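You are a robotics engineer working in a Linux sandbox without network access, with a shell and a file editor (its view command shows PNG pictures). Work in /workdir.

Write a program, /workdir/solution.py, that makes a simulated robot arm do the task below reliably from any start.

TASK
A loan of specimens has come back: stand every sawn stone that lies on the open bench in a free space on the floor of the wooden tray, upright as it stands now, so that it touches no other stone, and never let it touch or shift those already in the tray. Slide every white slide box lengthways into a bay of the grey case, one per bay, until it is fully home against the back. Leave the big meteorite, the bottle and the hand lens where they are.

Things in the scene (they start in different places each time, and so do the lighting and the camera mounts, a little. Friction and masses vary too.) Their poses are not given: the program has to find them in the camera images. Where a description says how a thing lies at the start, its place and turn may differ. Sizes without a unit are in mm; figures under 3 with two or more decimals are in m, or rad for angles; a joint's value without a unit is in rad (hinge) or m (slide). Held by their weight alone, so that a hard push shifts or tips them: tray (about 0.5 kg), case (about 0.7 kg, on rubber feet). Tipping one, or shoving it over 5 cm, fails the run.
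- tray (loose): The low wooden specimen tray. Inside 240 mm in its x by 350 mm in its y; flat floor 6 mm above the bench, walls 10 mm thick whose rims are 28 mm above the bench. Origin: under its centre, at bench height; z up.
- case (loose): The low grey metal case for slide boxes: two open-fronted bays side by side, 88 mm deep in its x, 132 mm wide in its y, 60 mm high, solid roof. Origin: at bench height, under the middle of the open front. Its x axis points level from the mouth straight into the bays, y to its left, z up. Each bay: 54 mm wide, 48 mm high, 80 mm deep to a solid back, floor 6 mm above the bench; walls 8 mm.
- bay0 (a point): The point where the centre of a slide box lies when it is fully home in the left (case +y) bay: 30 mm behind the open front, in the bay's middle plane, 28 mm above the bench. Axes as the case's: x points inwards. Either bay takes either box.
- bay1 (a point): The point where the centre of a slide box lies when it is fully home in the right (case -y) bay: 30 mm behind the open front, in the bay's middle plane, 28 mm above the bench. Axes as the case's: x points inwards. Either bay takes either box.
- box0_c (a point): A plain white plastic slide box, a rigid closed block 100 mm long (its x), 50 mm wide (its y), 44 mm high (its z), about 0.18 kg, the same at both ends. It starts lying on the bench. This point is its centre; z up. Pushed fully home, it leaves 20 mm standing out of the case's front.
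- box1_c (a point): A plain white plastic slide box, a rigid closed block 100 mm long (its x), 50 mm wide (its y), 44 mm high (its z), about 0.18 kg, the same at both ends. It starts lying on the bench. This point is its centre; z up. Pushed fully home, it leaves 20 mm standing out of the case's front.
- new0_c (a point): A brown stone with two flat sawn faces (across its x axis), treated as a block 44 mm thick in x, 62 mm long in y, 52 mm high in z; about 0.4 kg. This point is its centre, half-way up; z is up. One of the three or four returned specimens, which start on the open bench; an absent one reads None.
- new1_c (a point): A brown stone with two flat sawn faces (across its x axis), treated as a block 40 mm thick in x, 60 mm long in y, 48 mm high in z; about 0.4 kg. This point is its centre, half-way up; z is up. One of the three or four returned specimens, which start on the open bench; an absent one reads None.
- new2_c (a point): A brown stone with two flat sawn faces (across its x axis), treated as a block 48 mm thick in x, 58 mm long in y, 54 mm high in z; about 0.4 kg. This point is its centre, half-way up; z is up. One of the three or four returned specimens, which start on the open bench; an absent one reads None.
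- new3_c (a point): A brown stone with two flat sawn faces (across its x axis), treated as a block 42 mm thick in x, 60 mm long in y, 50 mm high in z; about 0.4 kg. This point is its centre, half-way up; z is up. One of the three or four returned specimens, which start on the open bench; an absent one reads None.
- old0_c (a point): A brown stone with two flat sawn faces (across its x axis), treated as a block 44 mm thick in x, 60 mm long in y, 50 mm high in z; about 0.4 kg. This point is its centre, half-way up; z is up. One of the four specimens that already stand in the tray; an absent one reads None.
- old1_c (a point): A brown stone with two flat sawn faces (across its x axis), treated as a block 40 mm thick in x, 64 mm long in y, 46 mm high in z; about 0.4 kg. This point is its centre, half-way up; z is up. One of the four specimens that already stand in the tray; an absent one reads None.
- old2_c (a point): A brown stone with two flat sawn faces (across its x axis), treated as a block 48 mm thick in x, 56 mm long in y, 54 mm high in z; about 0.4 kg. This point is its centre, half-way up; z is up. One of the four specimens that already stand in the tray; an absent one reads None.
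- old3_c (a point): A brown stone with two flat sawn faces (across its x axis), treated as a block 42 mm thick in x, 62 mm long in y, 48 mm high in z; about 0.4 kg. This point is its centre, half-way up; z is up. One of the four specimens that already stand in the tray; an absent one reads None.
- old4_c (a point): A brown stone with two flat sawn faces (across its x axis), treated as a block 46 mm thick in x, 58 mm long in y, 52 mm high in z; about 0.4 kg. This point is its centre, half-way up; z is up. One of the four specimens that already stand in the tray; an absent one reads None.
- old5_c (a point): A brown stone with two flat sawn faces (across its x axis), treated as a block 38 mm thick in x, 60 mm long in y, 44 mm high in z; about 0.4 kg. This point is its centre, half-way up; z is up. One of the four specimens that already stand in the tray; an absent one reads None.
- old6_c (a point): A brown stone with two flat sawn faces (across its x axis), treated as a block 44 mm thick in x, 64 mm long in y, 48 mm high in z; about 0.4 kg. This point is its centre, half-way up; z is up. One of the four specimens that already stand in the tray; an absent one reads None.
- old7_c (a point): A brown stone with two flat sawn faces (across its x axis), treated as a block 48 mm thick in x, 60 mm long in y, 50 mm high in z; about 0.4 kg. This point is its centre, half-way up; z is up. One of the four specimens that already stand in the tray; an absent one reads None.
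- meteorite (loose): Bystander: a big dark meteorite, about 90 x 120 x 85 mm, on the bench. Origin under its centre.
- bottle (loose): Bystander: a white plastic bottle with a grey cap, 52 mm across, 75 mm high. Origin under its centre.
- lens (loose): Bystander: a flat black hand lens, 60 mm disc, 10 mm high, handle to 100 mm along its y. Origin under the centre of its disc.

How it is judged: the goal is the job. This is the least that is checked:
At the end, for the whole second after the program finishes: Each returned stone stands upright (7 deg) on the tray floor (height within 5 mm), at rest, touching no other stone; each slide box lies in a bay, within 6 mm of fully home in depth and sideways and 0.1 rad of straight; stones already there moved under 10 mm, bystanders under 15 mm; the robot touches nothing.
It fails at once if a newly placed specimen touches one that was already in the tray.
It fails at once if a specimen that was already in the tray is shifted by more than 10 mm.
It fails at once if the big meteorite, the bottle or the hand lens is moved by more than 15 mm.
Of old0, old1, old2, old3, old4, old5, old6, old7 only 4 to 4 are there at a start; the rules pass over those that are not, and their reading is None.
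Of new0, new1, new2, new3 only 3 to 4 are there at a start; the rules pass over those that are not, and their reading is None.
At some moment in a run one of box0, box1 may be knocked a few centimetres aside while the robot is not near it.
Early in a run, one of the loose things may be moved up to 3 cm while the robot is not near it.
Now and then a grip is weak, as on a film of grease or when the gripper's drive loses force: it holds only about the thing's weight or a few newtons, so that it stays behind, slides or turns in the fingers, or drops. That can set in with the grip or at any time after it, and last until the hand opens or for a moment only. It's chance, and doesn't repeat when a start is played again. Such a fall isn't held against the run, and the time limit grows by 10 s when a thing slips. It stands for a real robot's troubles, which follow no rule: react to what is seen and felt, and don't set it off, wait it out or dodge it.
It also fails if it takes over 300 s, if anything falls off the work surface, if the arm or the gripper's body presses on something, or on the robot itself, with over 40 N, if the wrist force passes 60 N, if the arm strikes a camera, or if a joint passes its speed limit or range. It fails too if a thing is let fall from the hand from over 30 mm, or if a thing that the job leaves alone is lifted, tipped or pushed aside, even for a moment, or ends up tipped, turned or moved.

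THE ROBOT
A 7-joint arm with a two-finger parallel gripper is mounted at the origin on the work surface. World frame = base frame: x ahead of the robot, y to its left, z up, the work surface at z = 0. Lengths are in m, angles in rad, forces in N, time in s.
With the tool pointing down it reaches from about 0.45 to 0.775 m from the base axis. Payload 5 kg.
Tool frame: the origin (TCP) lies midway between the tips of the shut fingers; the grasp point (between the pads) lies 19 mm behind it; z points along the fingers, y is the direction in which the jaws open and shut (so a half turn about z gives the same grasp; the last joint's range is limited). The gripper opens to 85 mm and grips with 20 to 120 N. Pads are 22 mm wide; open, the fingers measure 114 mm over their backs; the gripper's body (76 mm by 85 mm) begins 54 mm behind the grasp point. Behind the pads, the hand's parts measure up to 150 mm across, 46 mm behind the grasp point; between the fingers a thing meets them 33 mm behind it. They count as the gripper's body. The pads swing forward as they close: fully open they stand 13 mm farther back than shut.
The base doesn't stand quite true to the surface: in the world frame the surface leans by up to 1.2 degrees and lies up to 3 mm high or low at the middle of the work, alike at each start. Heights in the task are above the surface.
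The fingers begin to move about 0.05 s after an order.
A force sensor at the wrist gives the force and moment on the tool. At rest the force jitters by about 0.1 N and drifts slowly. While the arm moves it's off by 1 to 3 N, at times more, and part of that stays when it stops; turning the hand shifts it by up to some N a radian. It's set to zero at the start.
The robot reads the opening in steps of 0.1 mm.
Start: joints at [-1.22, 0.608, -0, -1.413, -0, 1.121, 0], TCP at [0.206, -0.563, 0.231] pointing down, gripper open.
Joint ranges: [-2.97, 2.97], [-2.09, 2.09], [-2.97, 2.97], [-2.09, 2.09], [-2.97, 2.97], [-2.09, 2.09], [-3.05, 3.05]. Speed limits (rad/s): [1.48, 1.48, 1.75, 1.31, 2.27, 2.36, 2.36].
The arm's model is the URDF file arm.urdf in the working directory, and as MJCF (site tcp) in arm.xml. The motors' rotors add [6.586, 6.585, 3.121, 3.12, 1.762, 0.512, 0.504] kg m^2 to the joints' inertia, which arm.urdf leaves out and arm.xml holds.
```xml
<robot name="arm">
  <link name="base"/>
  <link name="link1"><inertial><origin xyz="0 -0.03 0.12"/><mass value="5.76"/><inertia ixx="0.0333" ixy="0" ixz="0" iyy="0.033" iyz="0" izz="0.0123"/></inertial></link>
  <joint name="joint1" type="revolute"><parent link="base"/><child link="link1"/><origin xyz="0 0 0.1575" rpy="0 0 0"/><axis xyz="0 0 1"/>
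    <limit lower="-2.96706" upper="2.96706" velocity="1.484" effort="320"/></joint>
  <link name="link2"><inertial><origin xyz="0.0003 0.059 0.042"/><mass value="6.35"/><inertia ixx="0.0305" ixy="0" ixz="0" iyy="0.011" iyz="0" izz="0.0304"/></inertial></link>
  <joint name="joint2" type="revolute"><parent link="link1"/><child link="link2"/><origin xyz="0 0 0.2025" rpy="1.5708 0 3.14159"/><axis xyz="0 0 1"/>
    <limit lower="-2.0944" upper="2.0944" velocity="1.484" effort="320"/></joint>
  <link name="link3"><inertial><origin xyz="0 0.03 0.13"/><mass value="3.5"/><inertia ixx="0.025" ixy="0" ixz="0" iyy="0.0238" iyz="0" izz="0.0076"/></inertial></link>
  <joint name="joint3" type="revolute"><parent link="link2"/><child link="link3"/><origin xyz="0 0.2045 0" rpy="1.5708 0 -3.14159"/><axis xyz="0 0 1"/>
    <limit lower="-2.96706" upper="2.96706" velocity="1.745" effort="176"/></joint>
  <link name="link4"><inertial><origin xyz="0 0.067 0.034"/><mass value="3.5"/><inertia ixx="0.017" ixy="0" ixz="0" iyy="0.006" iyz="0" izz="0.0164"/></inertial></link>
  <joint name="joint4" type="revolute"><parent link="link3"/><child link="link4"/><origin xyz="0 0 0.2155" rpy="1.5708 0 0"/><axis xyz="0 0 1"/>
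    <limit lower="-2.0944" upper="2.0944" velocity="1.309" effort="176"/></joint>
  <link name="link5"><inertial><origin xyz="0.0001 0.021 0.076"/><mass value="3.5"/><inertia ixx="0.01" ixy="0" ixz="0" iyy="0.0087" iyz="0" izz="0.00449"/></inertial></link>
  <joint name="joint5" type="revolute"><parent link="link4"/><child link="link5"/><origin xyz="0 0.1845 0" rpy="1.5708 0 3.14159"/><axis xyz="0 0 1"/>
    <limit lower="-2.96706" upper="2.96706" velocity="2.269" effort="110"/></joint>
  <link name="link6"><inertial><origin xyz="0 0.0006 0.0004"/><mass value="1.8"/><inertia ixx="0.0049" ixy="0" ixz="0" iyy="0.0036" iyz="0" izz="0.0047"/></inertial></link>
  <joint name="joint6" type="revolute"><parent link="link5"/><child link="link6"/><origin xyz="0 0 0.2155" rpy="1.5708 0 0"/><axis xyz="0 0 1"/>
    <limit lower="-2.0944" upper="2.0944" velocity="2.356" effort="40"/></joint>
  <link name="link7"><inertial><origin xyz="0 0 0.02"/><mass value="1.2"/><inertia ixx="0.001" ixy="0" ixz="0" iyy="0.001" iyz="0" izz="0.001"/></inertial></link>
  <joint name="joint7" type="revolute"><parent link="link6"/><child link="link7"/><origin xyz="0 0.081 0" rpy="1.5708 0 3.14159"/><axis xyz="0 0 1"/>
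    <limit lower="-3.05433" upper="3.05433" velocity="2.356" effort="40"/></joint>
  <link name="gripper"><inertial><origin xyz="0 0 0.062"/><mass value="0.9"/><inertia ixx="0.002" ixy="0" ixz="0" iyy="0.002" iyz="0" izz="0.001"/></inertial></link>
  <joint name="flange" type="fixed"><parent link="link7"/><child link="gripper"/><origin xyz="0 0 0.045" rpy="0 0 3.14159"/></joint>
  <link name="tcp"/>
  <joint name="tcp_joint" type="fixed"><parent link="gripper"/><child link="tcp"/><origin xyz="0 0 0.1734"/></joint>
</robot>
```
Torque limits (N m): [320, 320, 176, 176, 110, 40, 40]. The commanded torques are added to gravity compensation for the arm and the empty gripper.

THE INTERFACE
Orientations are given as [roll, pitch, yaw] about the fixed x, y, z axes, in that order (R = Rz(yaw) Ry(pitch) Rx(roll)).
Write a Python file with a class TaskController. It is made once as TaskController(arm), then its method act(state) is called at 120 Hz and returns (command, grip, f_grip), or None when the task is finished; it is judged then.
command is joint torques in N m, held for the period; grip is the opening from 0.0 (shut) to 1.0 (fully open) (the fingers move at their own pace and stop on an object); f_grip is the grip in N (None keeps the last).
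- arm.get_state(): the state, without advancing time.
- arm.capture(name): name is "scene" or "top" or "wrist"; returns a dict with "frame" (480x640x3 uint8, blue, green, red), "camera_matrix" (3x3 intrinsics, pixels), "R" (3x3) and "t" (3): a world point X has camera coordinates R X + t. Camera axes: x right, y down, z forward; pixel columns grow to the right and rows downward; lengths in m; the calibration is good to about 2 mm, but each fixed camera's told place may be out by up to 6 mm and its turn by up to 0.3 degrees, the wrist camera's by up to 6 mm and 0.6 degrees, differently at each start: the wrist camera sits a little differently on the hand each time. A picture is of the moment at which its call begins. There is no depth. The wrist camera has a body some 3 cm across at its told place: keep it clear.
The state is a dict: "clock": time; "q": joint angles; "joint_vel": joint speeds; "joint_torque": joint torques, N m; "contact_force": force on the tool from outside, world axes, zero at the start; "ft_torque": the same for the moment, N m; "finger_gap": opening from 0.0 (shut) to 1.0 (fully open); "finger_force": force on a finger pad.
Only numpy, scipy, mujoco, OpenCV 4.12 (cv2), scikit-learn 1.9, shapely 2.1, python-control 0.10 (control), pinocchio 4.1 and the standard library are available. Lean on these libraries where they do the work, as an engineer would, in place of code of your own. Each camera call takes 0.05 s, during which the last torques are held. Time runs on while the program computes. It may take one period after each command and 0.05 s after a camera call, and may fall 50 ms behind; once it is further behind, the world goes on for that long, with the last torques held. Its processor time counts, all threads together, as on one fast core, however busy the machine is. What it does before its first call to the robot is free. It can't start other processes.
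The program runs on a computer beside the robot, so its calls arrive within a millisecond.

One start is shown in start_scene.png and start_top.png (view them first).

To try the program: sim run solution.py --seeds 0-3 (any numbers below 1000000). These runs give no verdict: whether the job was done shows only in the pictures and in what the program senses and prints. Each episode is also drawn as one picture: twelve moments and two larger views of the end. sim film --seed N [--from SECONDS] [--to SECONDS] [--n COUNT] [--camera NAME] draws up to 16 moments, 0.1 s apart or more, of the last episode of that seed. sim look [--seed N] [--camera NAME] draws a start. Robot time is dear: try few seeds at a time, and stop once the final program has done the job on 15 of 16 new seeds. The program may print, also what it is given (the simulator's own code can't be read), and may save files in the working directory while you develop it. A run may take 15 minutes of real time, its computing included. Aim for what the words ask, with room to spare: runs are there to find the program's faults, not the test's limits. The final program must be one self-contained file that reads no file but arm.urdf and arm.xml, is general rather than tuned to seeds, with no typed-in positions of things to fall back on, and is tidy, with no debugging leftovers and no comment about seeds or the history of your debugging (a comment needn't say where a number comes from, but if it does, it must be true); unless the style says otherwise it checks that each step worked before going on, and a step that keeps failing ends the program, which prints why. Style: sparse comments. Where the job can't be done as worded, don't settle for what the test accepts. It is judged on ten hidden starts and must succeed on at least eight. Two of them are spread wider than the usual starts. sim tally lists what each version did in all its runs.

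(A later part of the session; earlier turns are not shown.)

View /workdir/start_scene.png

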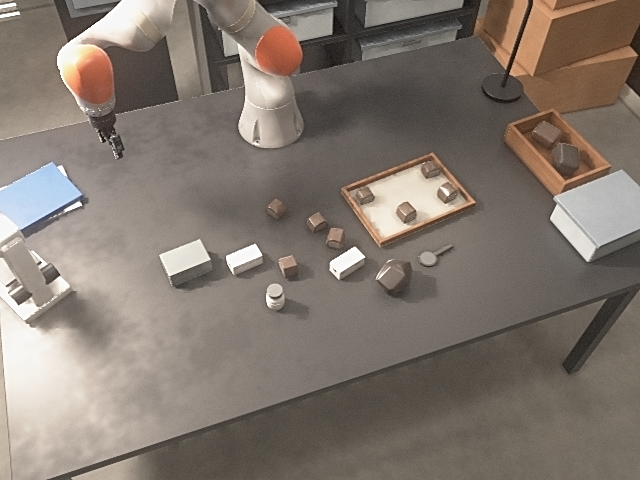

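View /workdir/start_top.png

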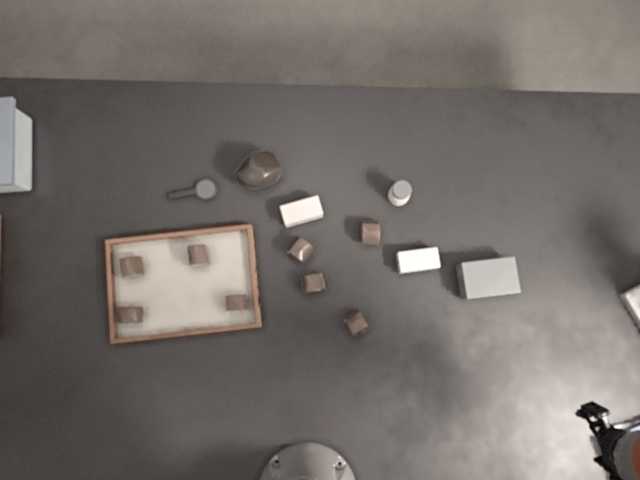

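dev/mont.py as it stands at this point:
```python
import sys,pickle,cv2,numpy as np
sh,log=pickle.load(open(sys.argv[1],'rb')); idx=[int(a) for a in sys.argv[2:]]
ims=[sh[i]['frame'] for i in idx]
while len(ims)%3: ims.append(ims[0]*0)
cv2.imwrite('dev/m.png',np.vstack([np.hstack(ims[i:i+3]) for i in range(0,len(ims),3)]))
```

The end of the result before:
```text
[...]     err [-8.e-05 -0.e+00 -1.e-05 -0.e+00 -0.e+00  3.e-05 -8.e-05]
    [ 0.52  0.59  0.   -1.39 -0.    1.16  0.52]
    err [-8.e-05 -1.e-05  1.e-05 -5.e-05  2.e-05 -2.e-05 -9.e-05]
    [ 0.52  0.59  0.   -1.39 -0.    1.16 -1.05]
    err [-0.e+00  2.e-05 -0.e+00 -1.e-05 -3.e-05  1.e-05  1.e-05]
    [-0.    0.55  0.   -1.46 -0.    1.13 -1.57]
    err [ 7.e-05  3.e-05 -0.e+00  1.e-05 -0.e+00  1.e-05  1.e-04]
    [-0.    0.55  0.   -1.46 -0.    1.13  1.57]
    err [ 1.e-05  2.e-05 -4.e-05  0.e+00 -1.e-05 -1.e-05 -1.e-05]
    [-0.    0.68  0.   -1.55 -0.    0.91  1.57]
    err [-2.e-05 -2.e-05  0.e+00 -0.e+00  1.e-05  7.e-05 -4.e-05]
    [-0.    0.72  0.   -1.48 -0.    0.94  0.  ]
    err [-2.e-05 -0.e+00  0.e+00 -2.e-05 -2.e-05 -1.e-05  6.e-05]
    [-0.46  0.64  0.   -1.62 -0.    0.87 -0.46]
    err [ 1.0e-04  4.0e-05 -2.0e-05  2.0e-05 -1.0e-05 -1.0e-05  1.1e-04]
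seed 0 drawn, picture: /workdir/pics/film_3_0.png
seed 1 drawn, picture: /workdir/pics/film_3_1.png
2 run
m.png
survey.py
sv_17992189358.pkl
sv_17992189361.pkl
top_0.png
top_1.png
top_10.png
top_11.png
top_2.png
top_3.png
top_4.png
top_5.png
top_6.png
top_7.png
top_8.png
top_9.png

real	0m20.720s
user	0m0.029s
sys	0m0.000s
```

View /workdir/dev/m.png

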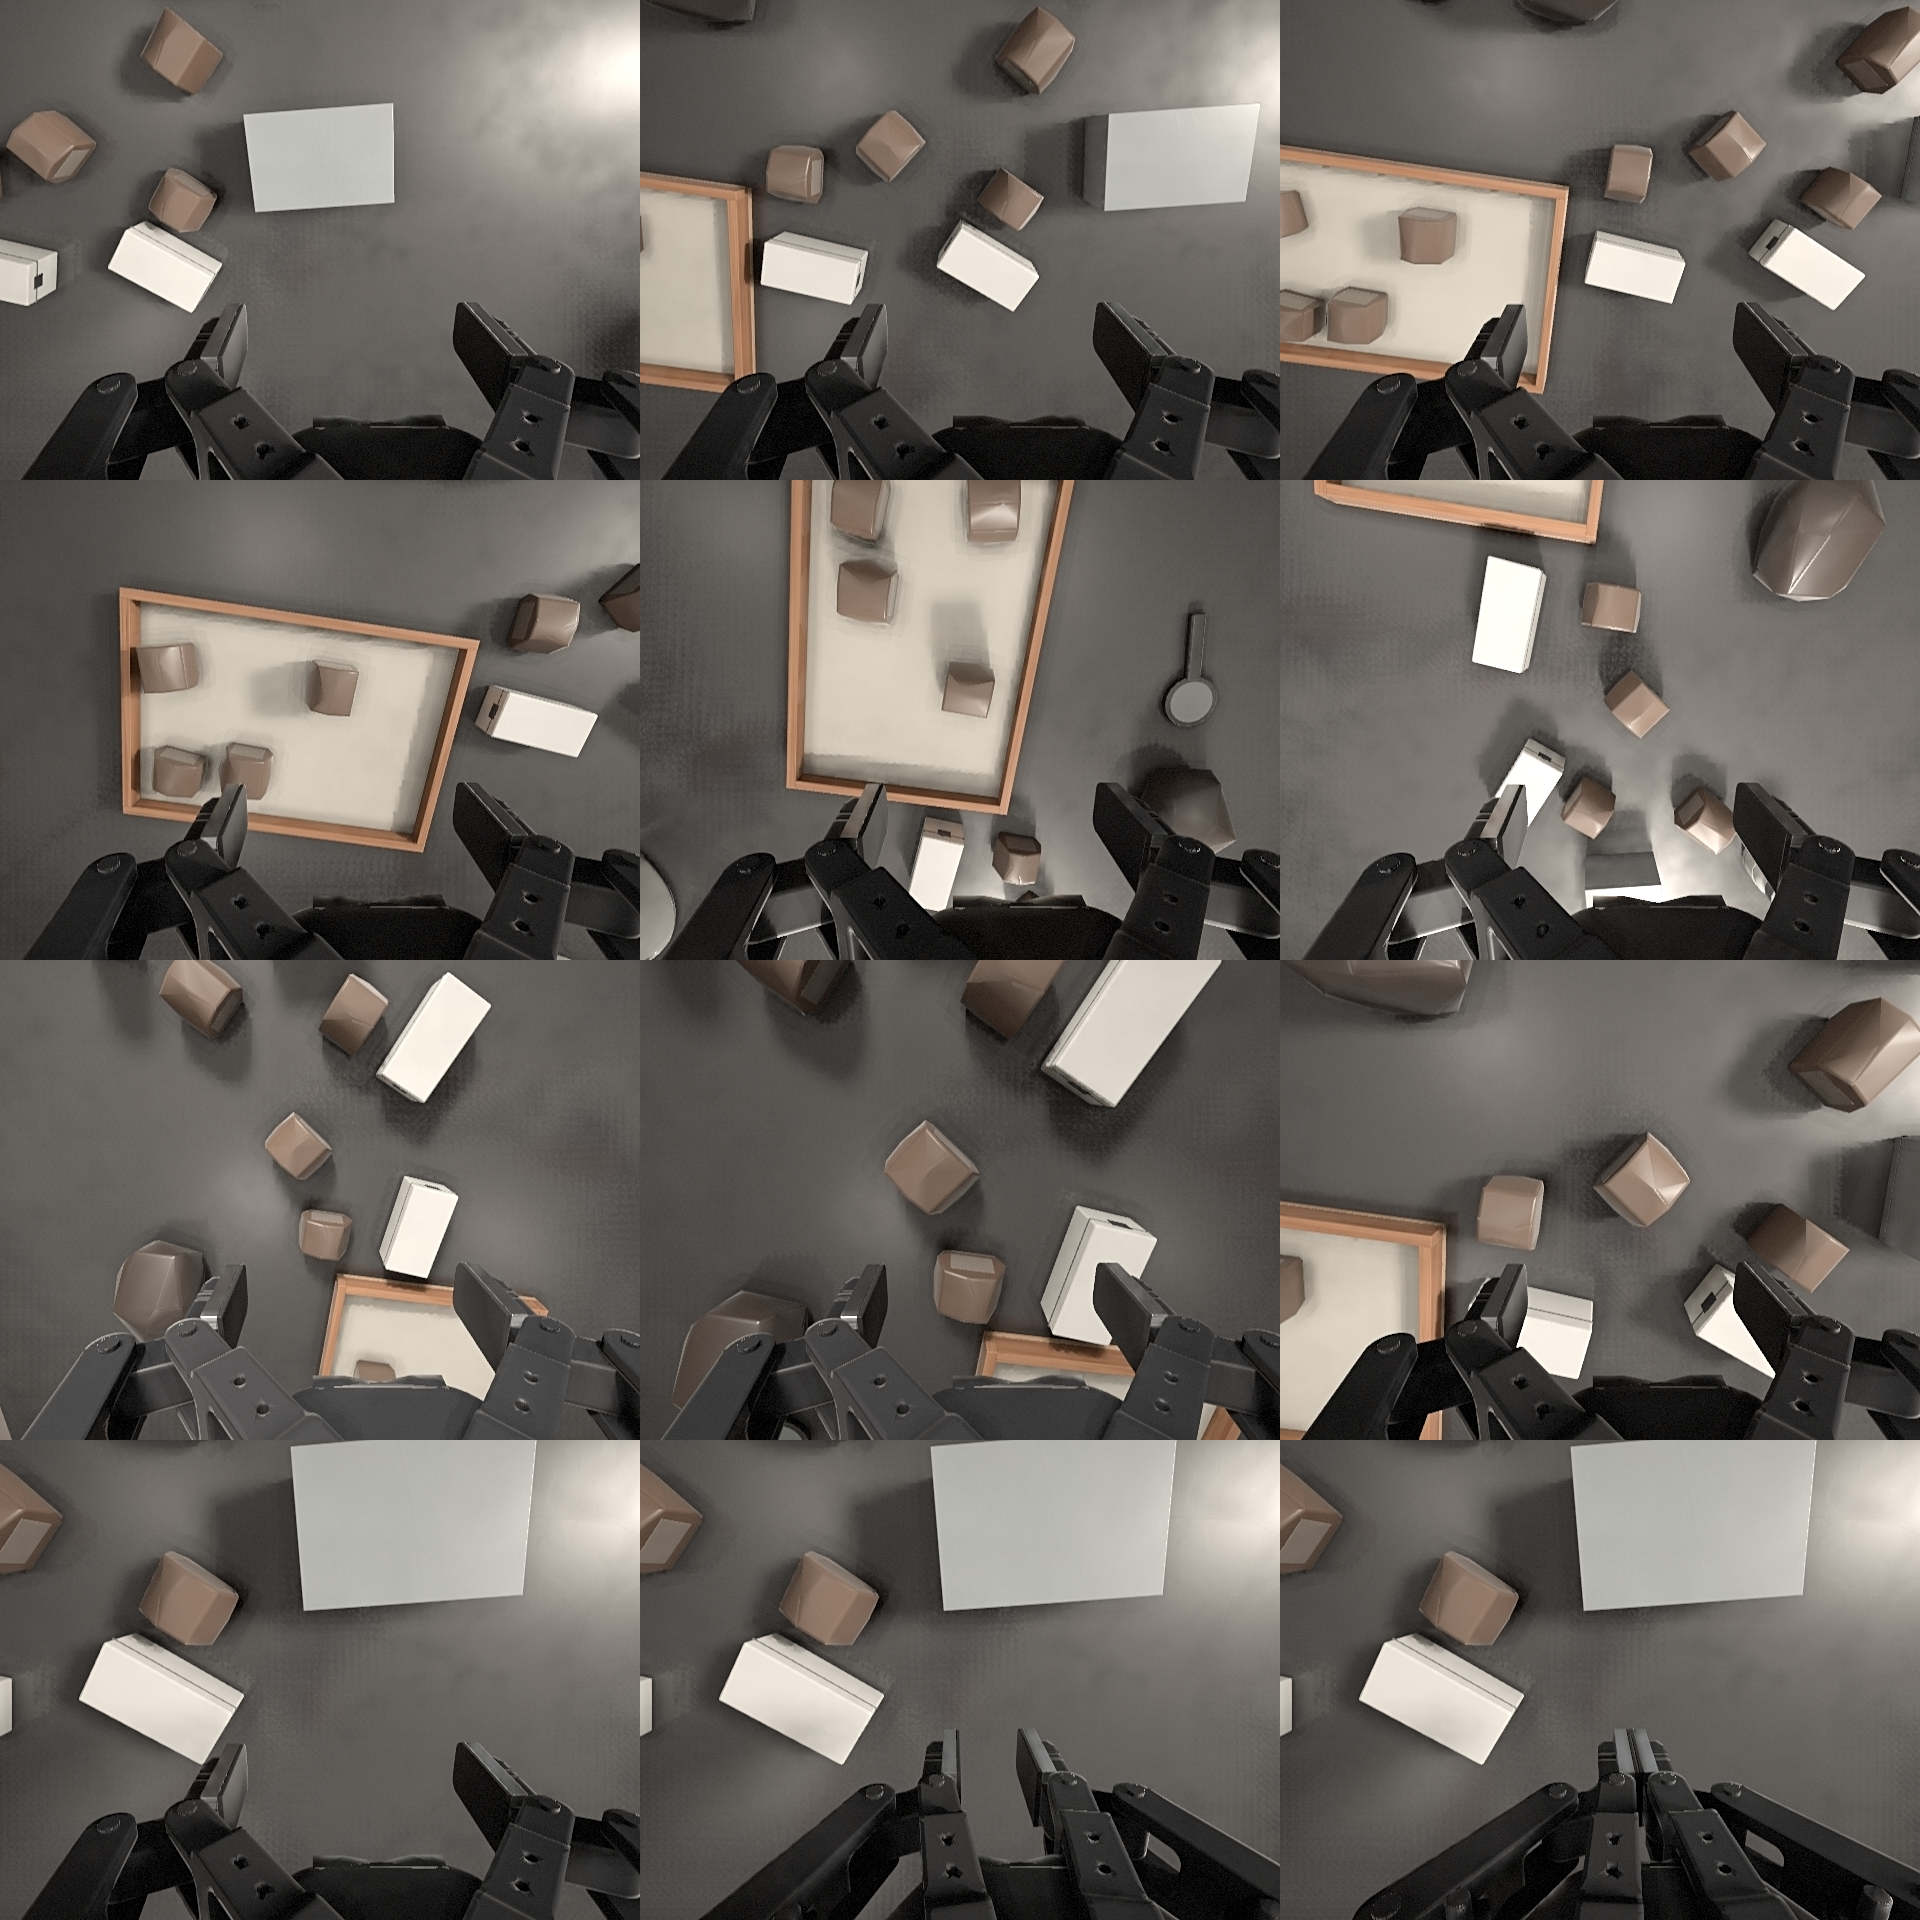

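```bash
cd /workdir; python dev/mont.py $(ls dev/sv_*|tail -1) 3 4 5 6 8 9 10 11 12; cat > dev/z.py <<'E'
import pickle,cv2,numpy as np,glob
sh,log=pickle.load(open(sorted(glob.glob('dev/sv_*'))[0],'rb'))
L=[(3,50,150),(3,180,55),(4,155,172),(4,250,148),(5,145,235),(6,545,145),(10,290,205),(10,330,320),(11,230,250),(11,365,220),(11,575,90),(12,188,155)]
ims=[cv2.resize(cv2.getRectSubPix(sh[i]['frame'],(130,130),(x,y)),None,fx=3,fy=3,interpolation=cv2.INTER_CUBIC) for i,x,y in L]
cv2.imwrite('dev/z.png',np.vstack([np.hstack(ims[i:i+4]) for i in range(0,12,4)]))
c=sh[0]
def bp(c,u,v,z):
    o=-c['R'].T@c['t']; d=c['R'].T@np.linalg.solve(c['camera_matrix'],[u,v,1]); return o+d*(z-o[2])/d[2]
for uv in[(85,340),(235,360),(250,258),(425,243),(250,177),(397,170),(200,178)]: print(uv,bp(c,*uv,.03).round(3))
log=np.array(log); print(log[::200,29:37].round(2))
E
python dev/z.py
```

View /workdir/dev/z.png

View /workdir/dev/m.png

```text
(85, 340) [0.371 0.54  0.03 ]
(235, 360) [0.32  0.177 0.03 ]
(250, 258) [0.569 0.143 0.03 ]
(425, 243) [ 0.605 -0.297  0.03 ]
(250, 177) [0.777 0.145 0.03 ]
(397, 170) [ 0.795 -0.231  0.03 ]
(200, 178) [0.775 0.272 0.03 ]
[[ 0.    0.    0.   -0.   -0.   -0.    1.    0.  ]
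 [-3.06 -1.19 -0.46 -0.04  0.1   0.02  1.    0.  ]
 [-2.16 -0.5  -0.2   0.01  0.06  0.02  1.    0.  ]
 [-3.18 -1.24 -0.03 -0.03  0.11  0.02  1.    0.  ]
 [-3.37 -3.39  0.06 -0.11  0.11  0.05  1.    0.  ]
 [-2.08 -5.2  -0.01 -0.18  0.07  0.05  1.    0.  ]
 [-2.1  -5.18 -0.17 -0.18  0.07  0.05  1.    0.  ]
 [-3.07 -3.7   0.1  -0.13  0.1   0.04  1.    0.  ]
 [-1.1   0.26  0.1   0.02  0.03  0.    1.    0.  ]
 [ 0.75 -0.23 -0.02 -0.01 -0.02 -0.01  1.    0.  ]
 [ 0.97 -0.28  0.34 -0.   -0.03 -0.    1.    0.  ]
 [-1.47  0.2   0.05 -0.01  0.06  0.    1.    0.  ]
 [-2.08  2.35 -0.24  0.16  0.07  0.03  1.    0.  ]
 [-3.06 -0.85 -0.17 -0.04  0.1   0.03  0.6   0.  ]]
```

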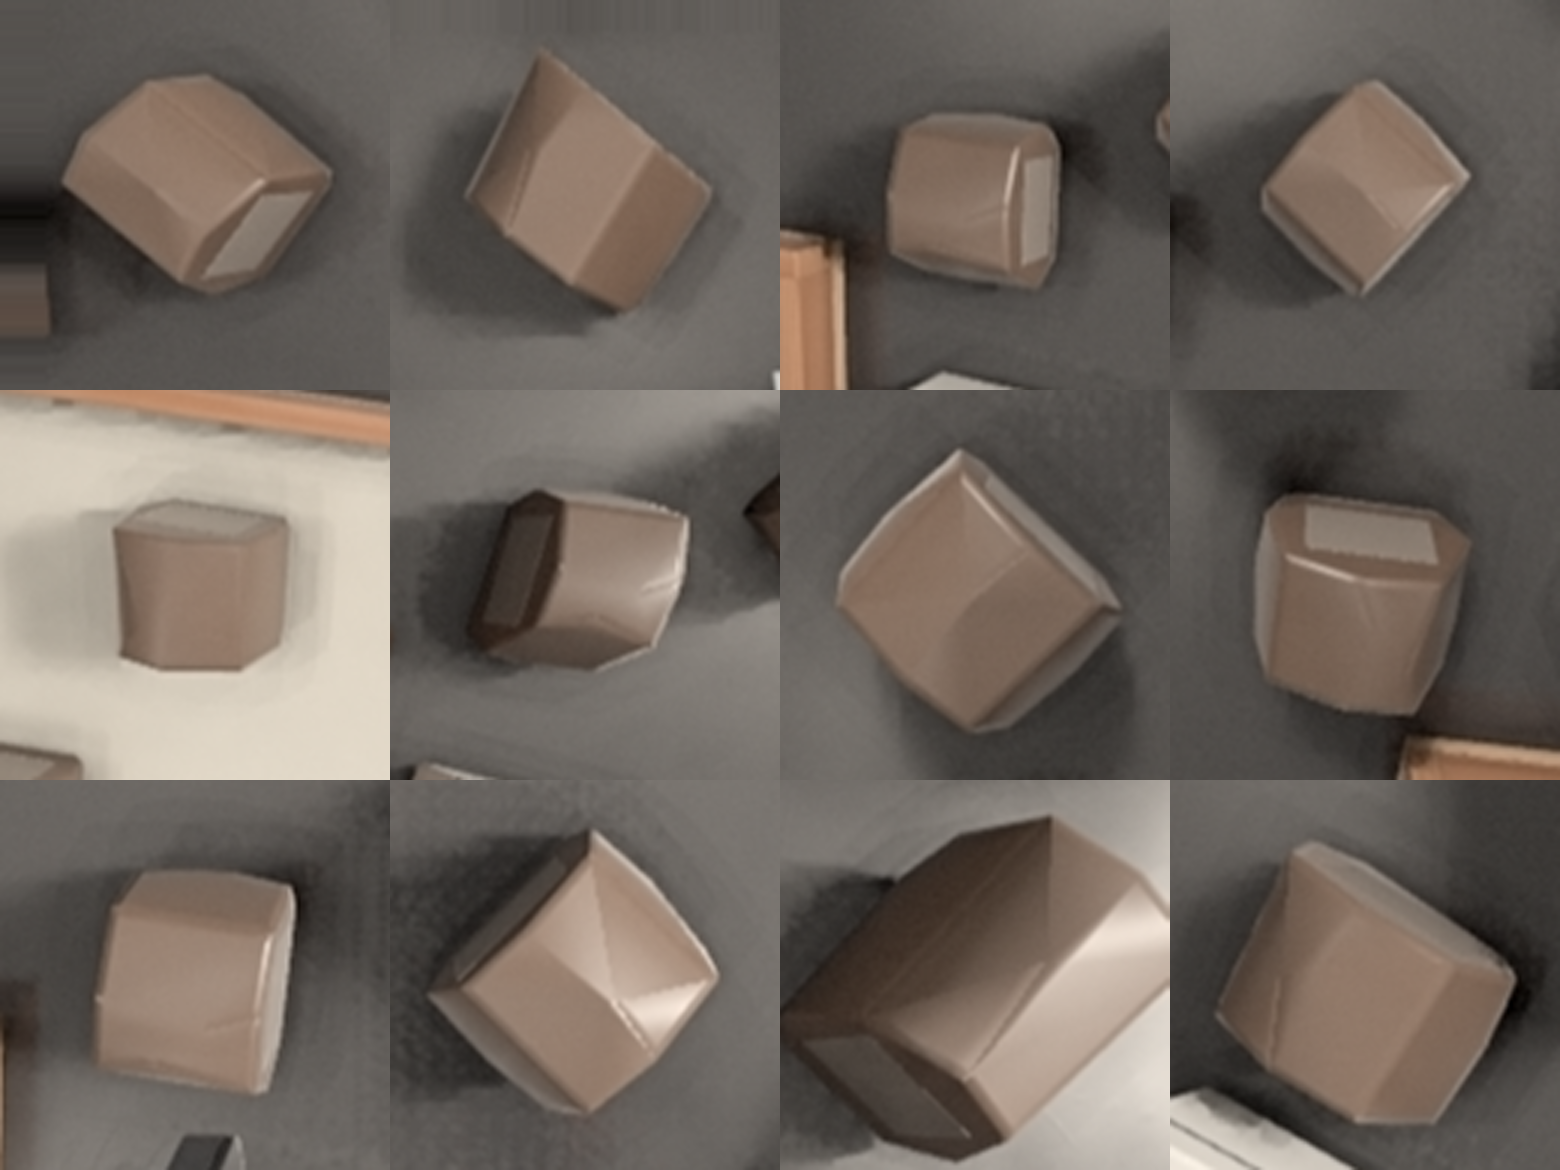

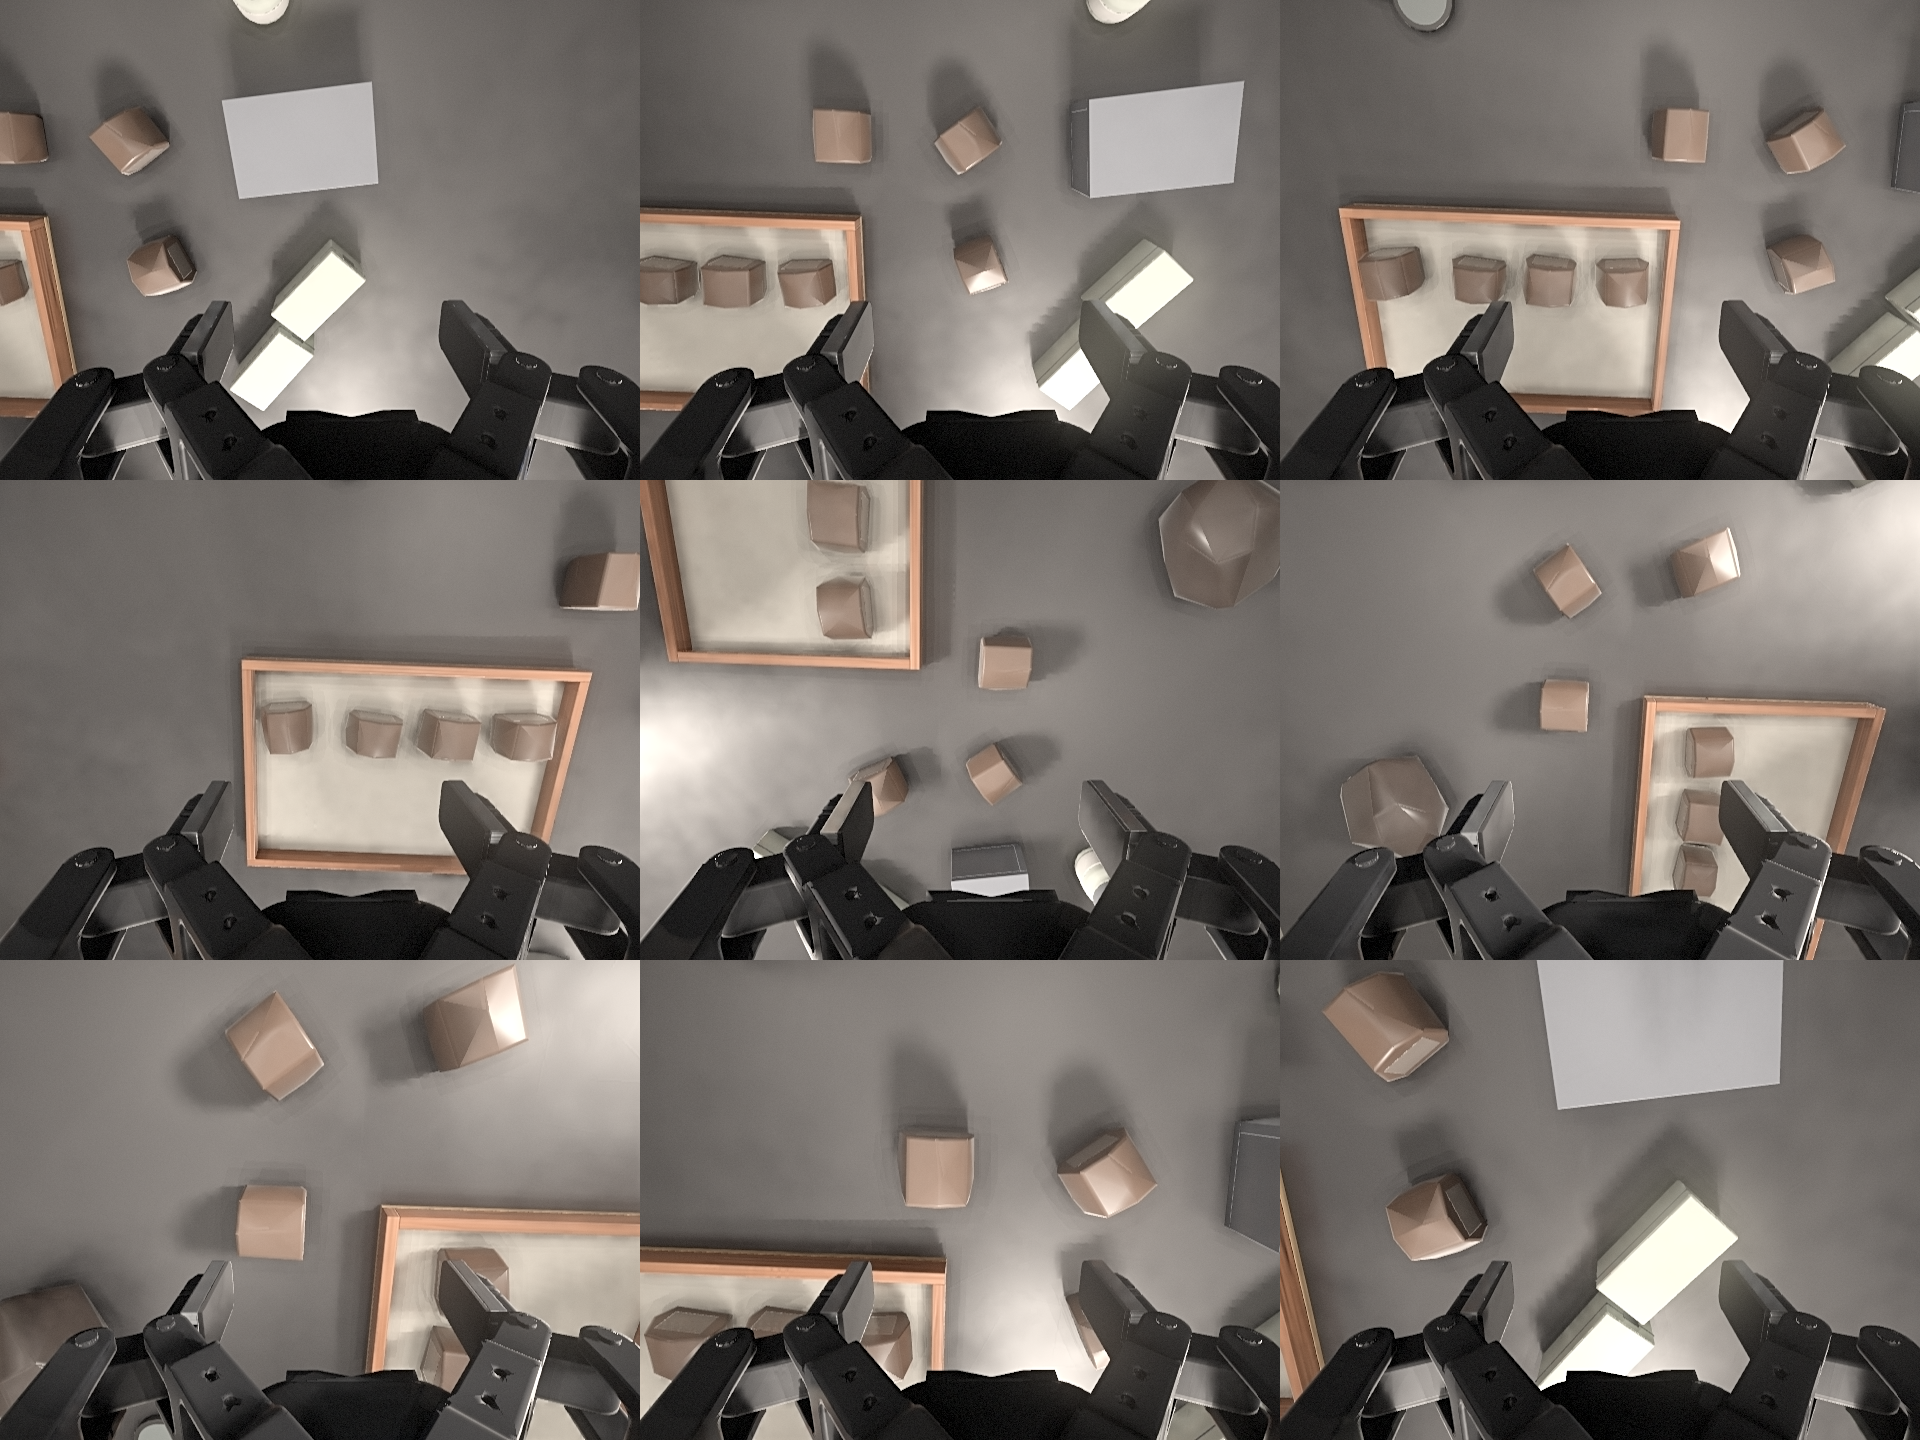

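```bash
cd /workdir; for s in $(seq 12 47); do p=$(sim look --seed $s --camera top | cut -d' ' -f2); mv $p dev/top_$s.png; done
cat > dev/z.py <<'E'
import pickle,cv2,numpy as np,glob
def red(im,s=1.):
    f=cv2.GaussianBlur(im.astype(np.float32),(0,0),s)+8; r=np.log(f[...,2]/f[...,1]); return r-np.median(r)
def vis(r): return cv2.applyColorMap(np.clip((r+.05)*255/.45,0,255).astype(np.uint8),cv2.COLORMAP_TURBO)
ims=[vis(red(cv2.imread(f'dev/top_{s}.png'))) for s in (0,1,5)]
for f in sorted(glob.glob('dev/sv_*')):
    sh,log=pickle.load(open(f,'rb')); ims+=[vis(red(sh[i]['frame'])) for i in (5,8,11)]
cv2.imwrite('dev/z.png',np.vstack([np.hstack(ims[i:i+3]) for i in range(0,9,3)]))
ims=[cv2.imread(f'dev/top_{s}.png')[70:420,60:560] for s in range(12,32)]
cv2.imwrite('dev/m.png',np.vstack([np.hstack(ims[i*4:i*4+4]) for i in range(5)]))
E
python dev/z.py; python -c "import matplotlib; print(matplotlib.__version__)"
```

View /workdir/dev/z.png

View /workdir/dev/m.png

```text
3.11.2
```

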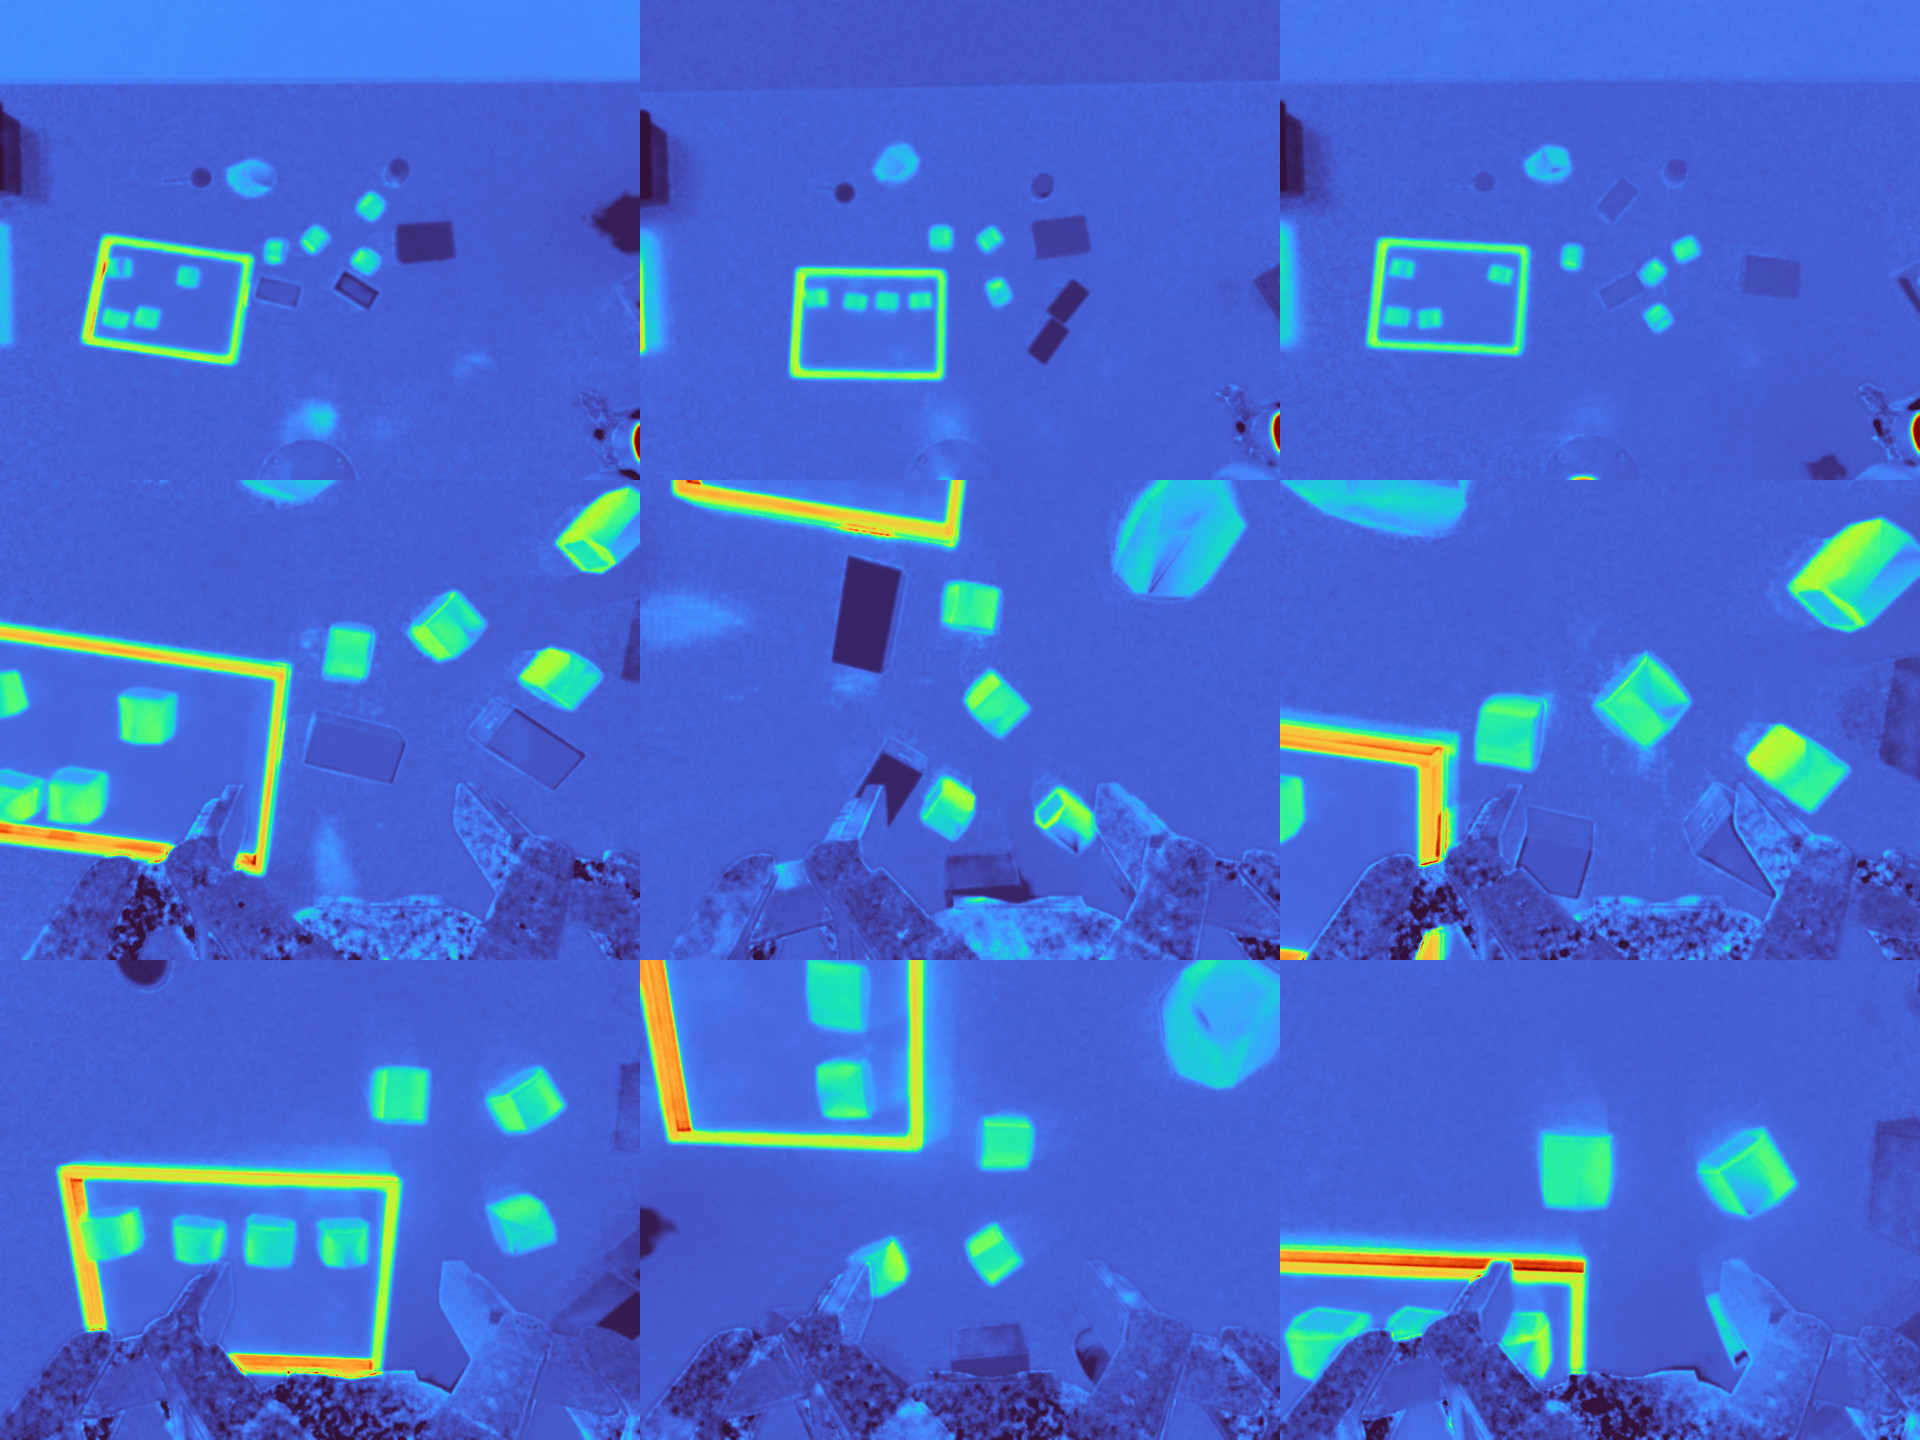

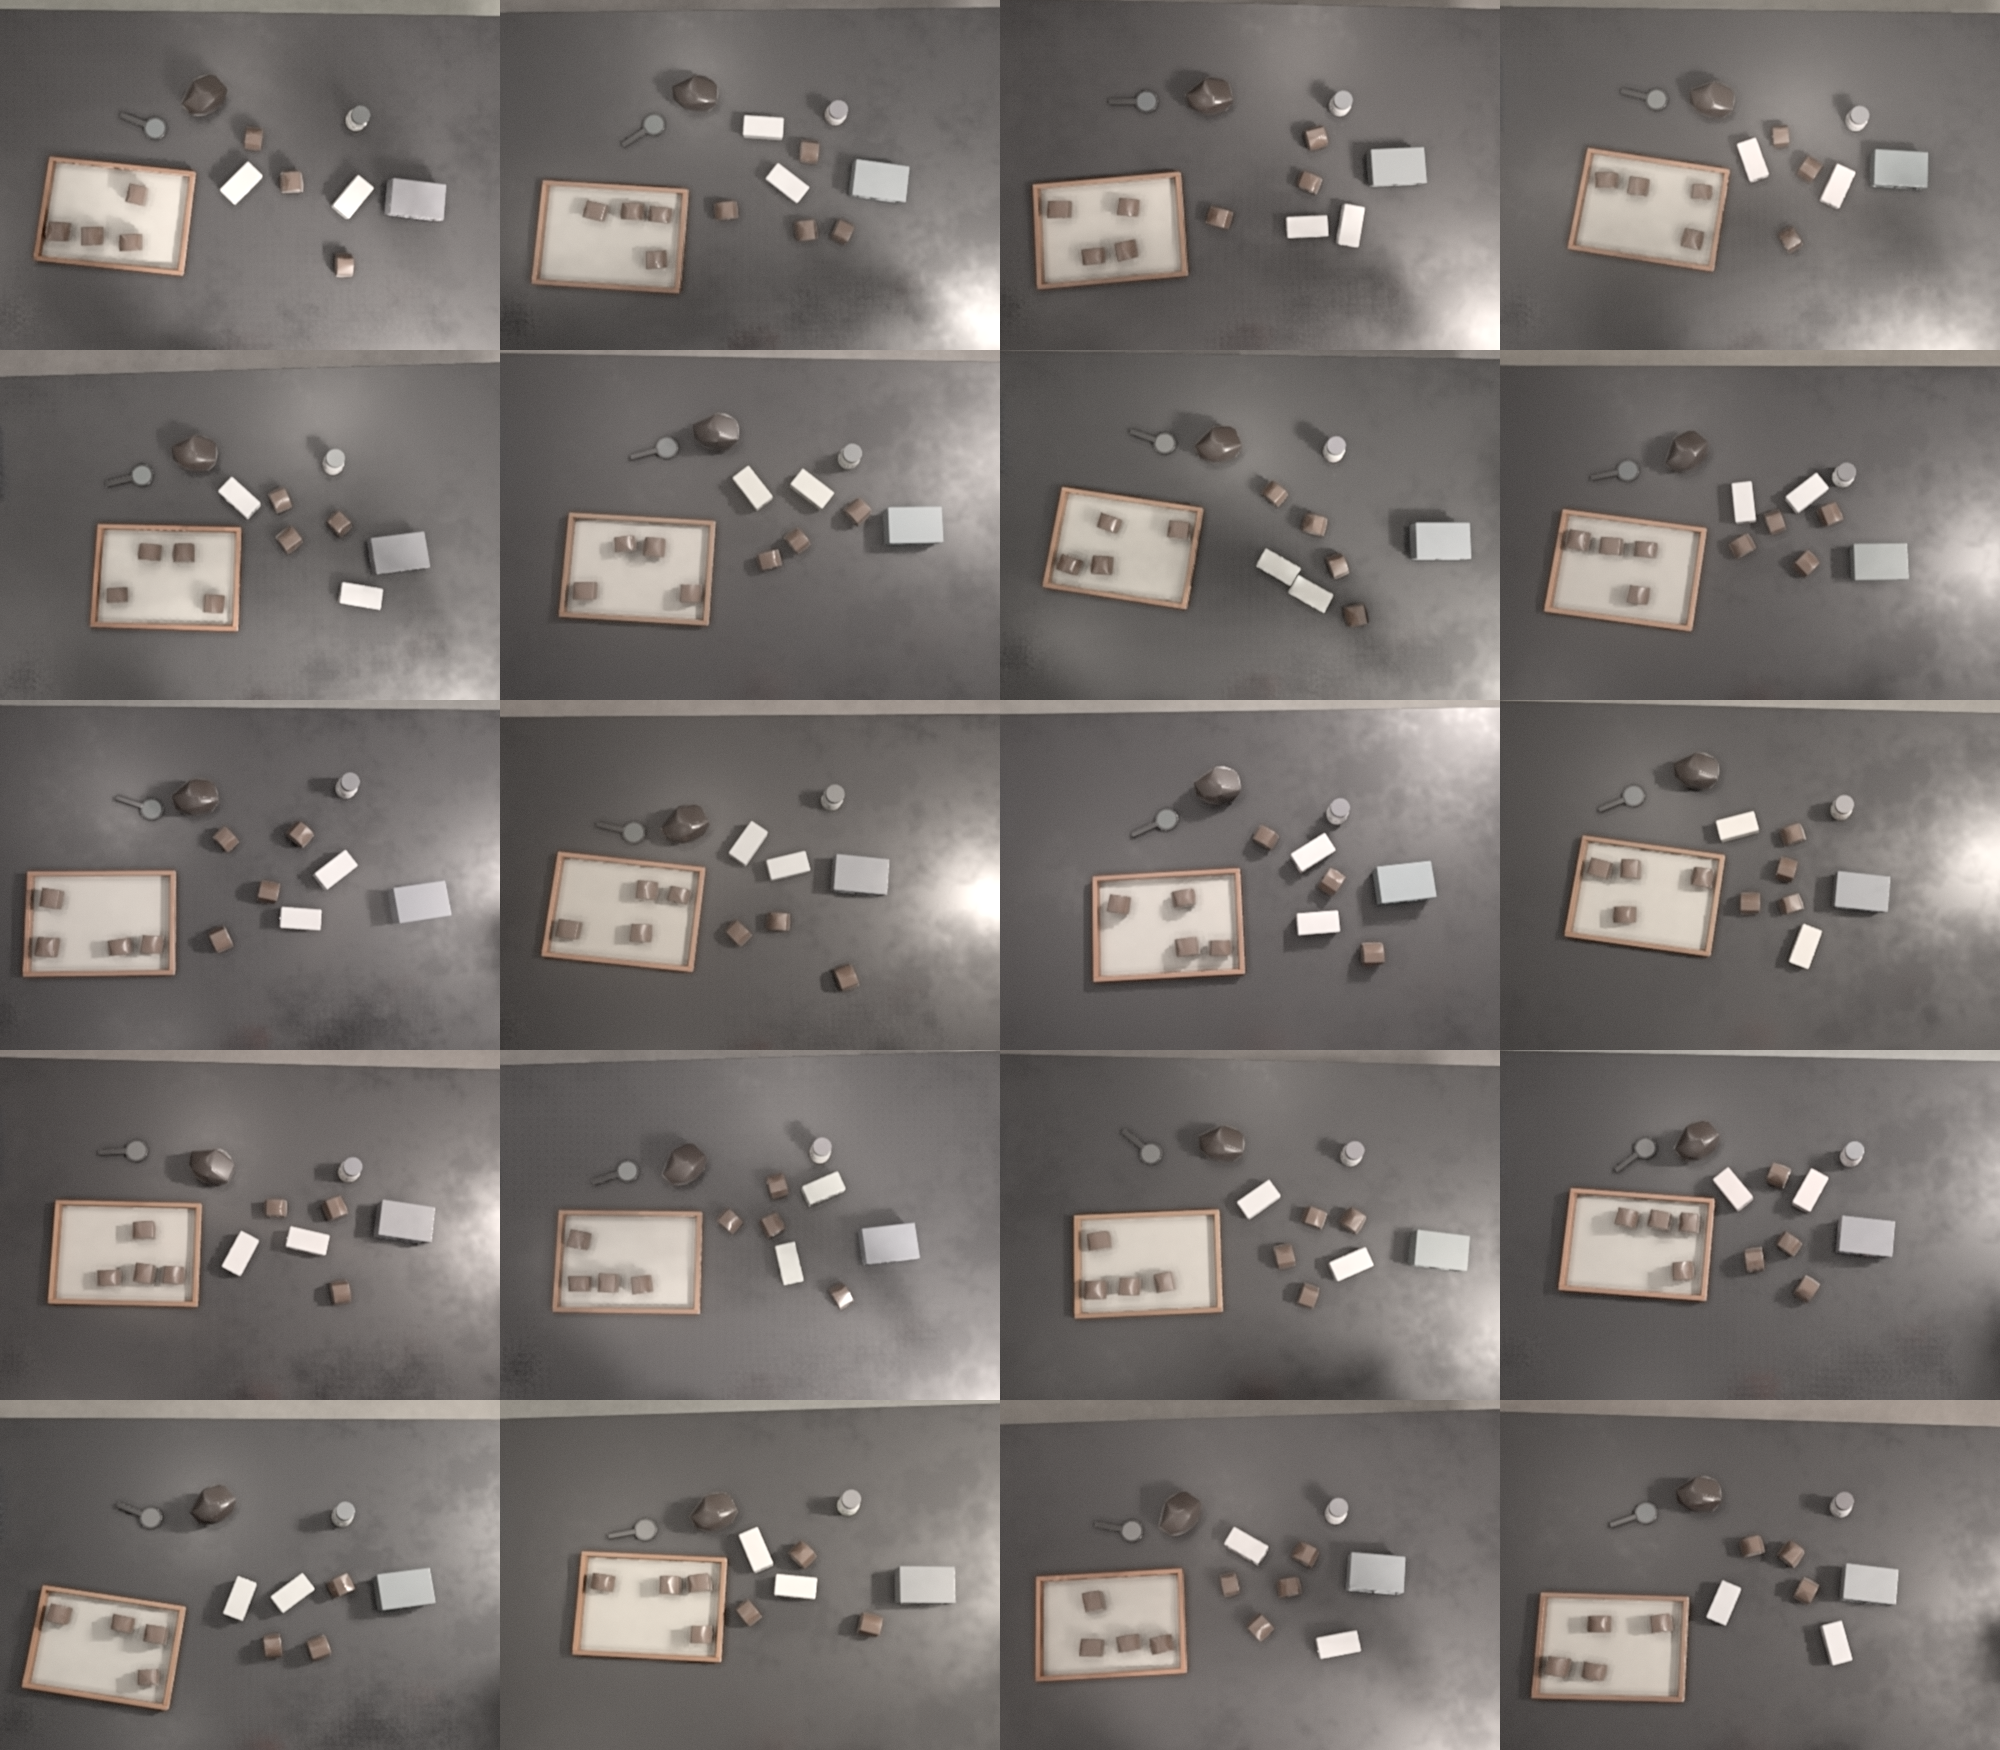

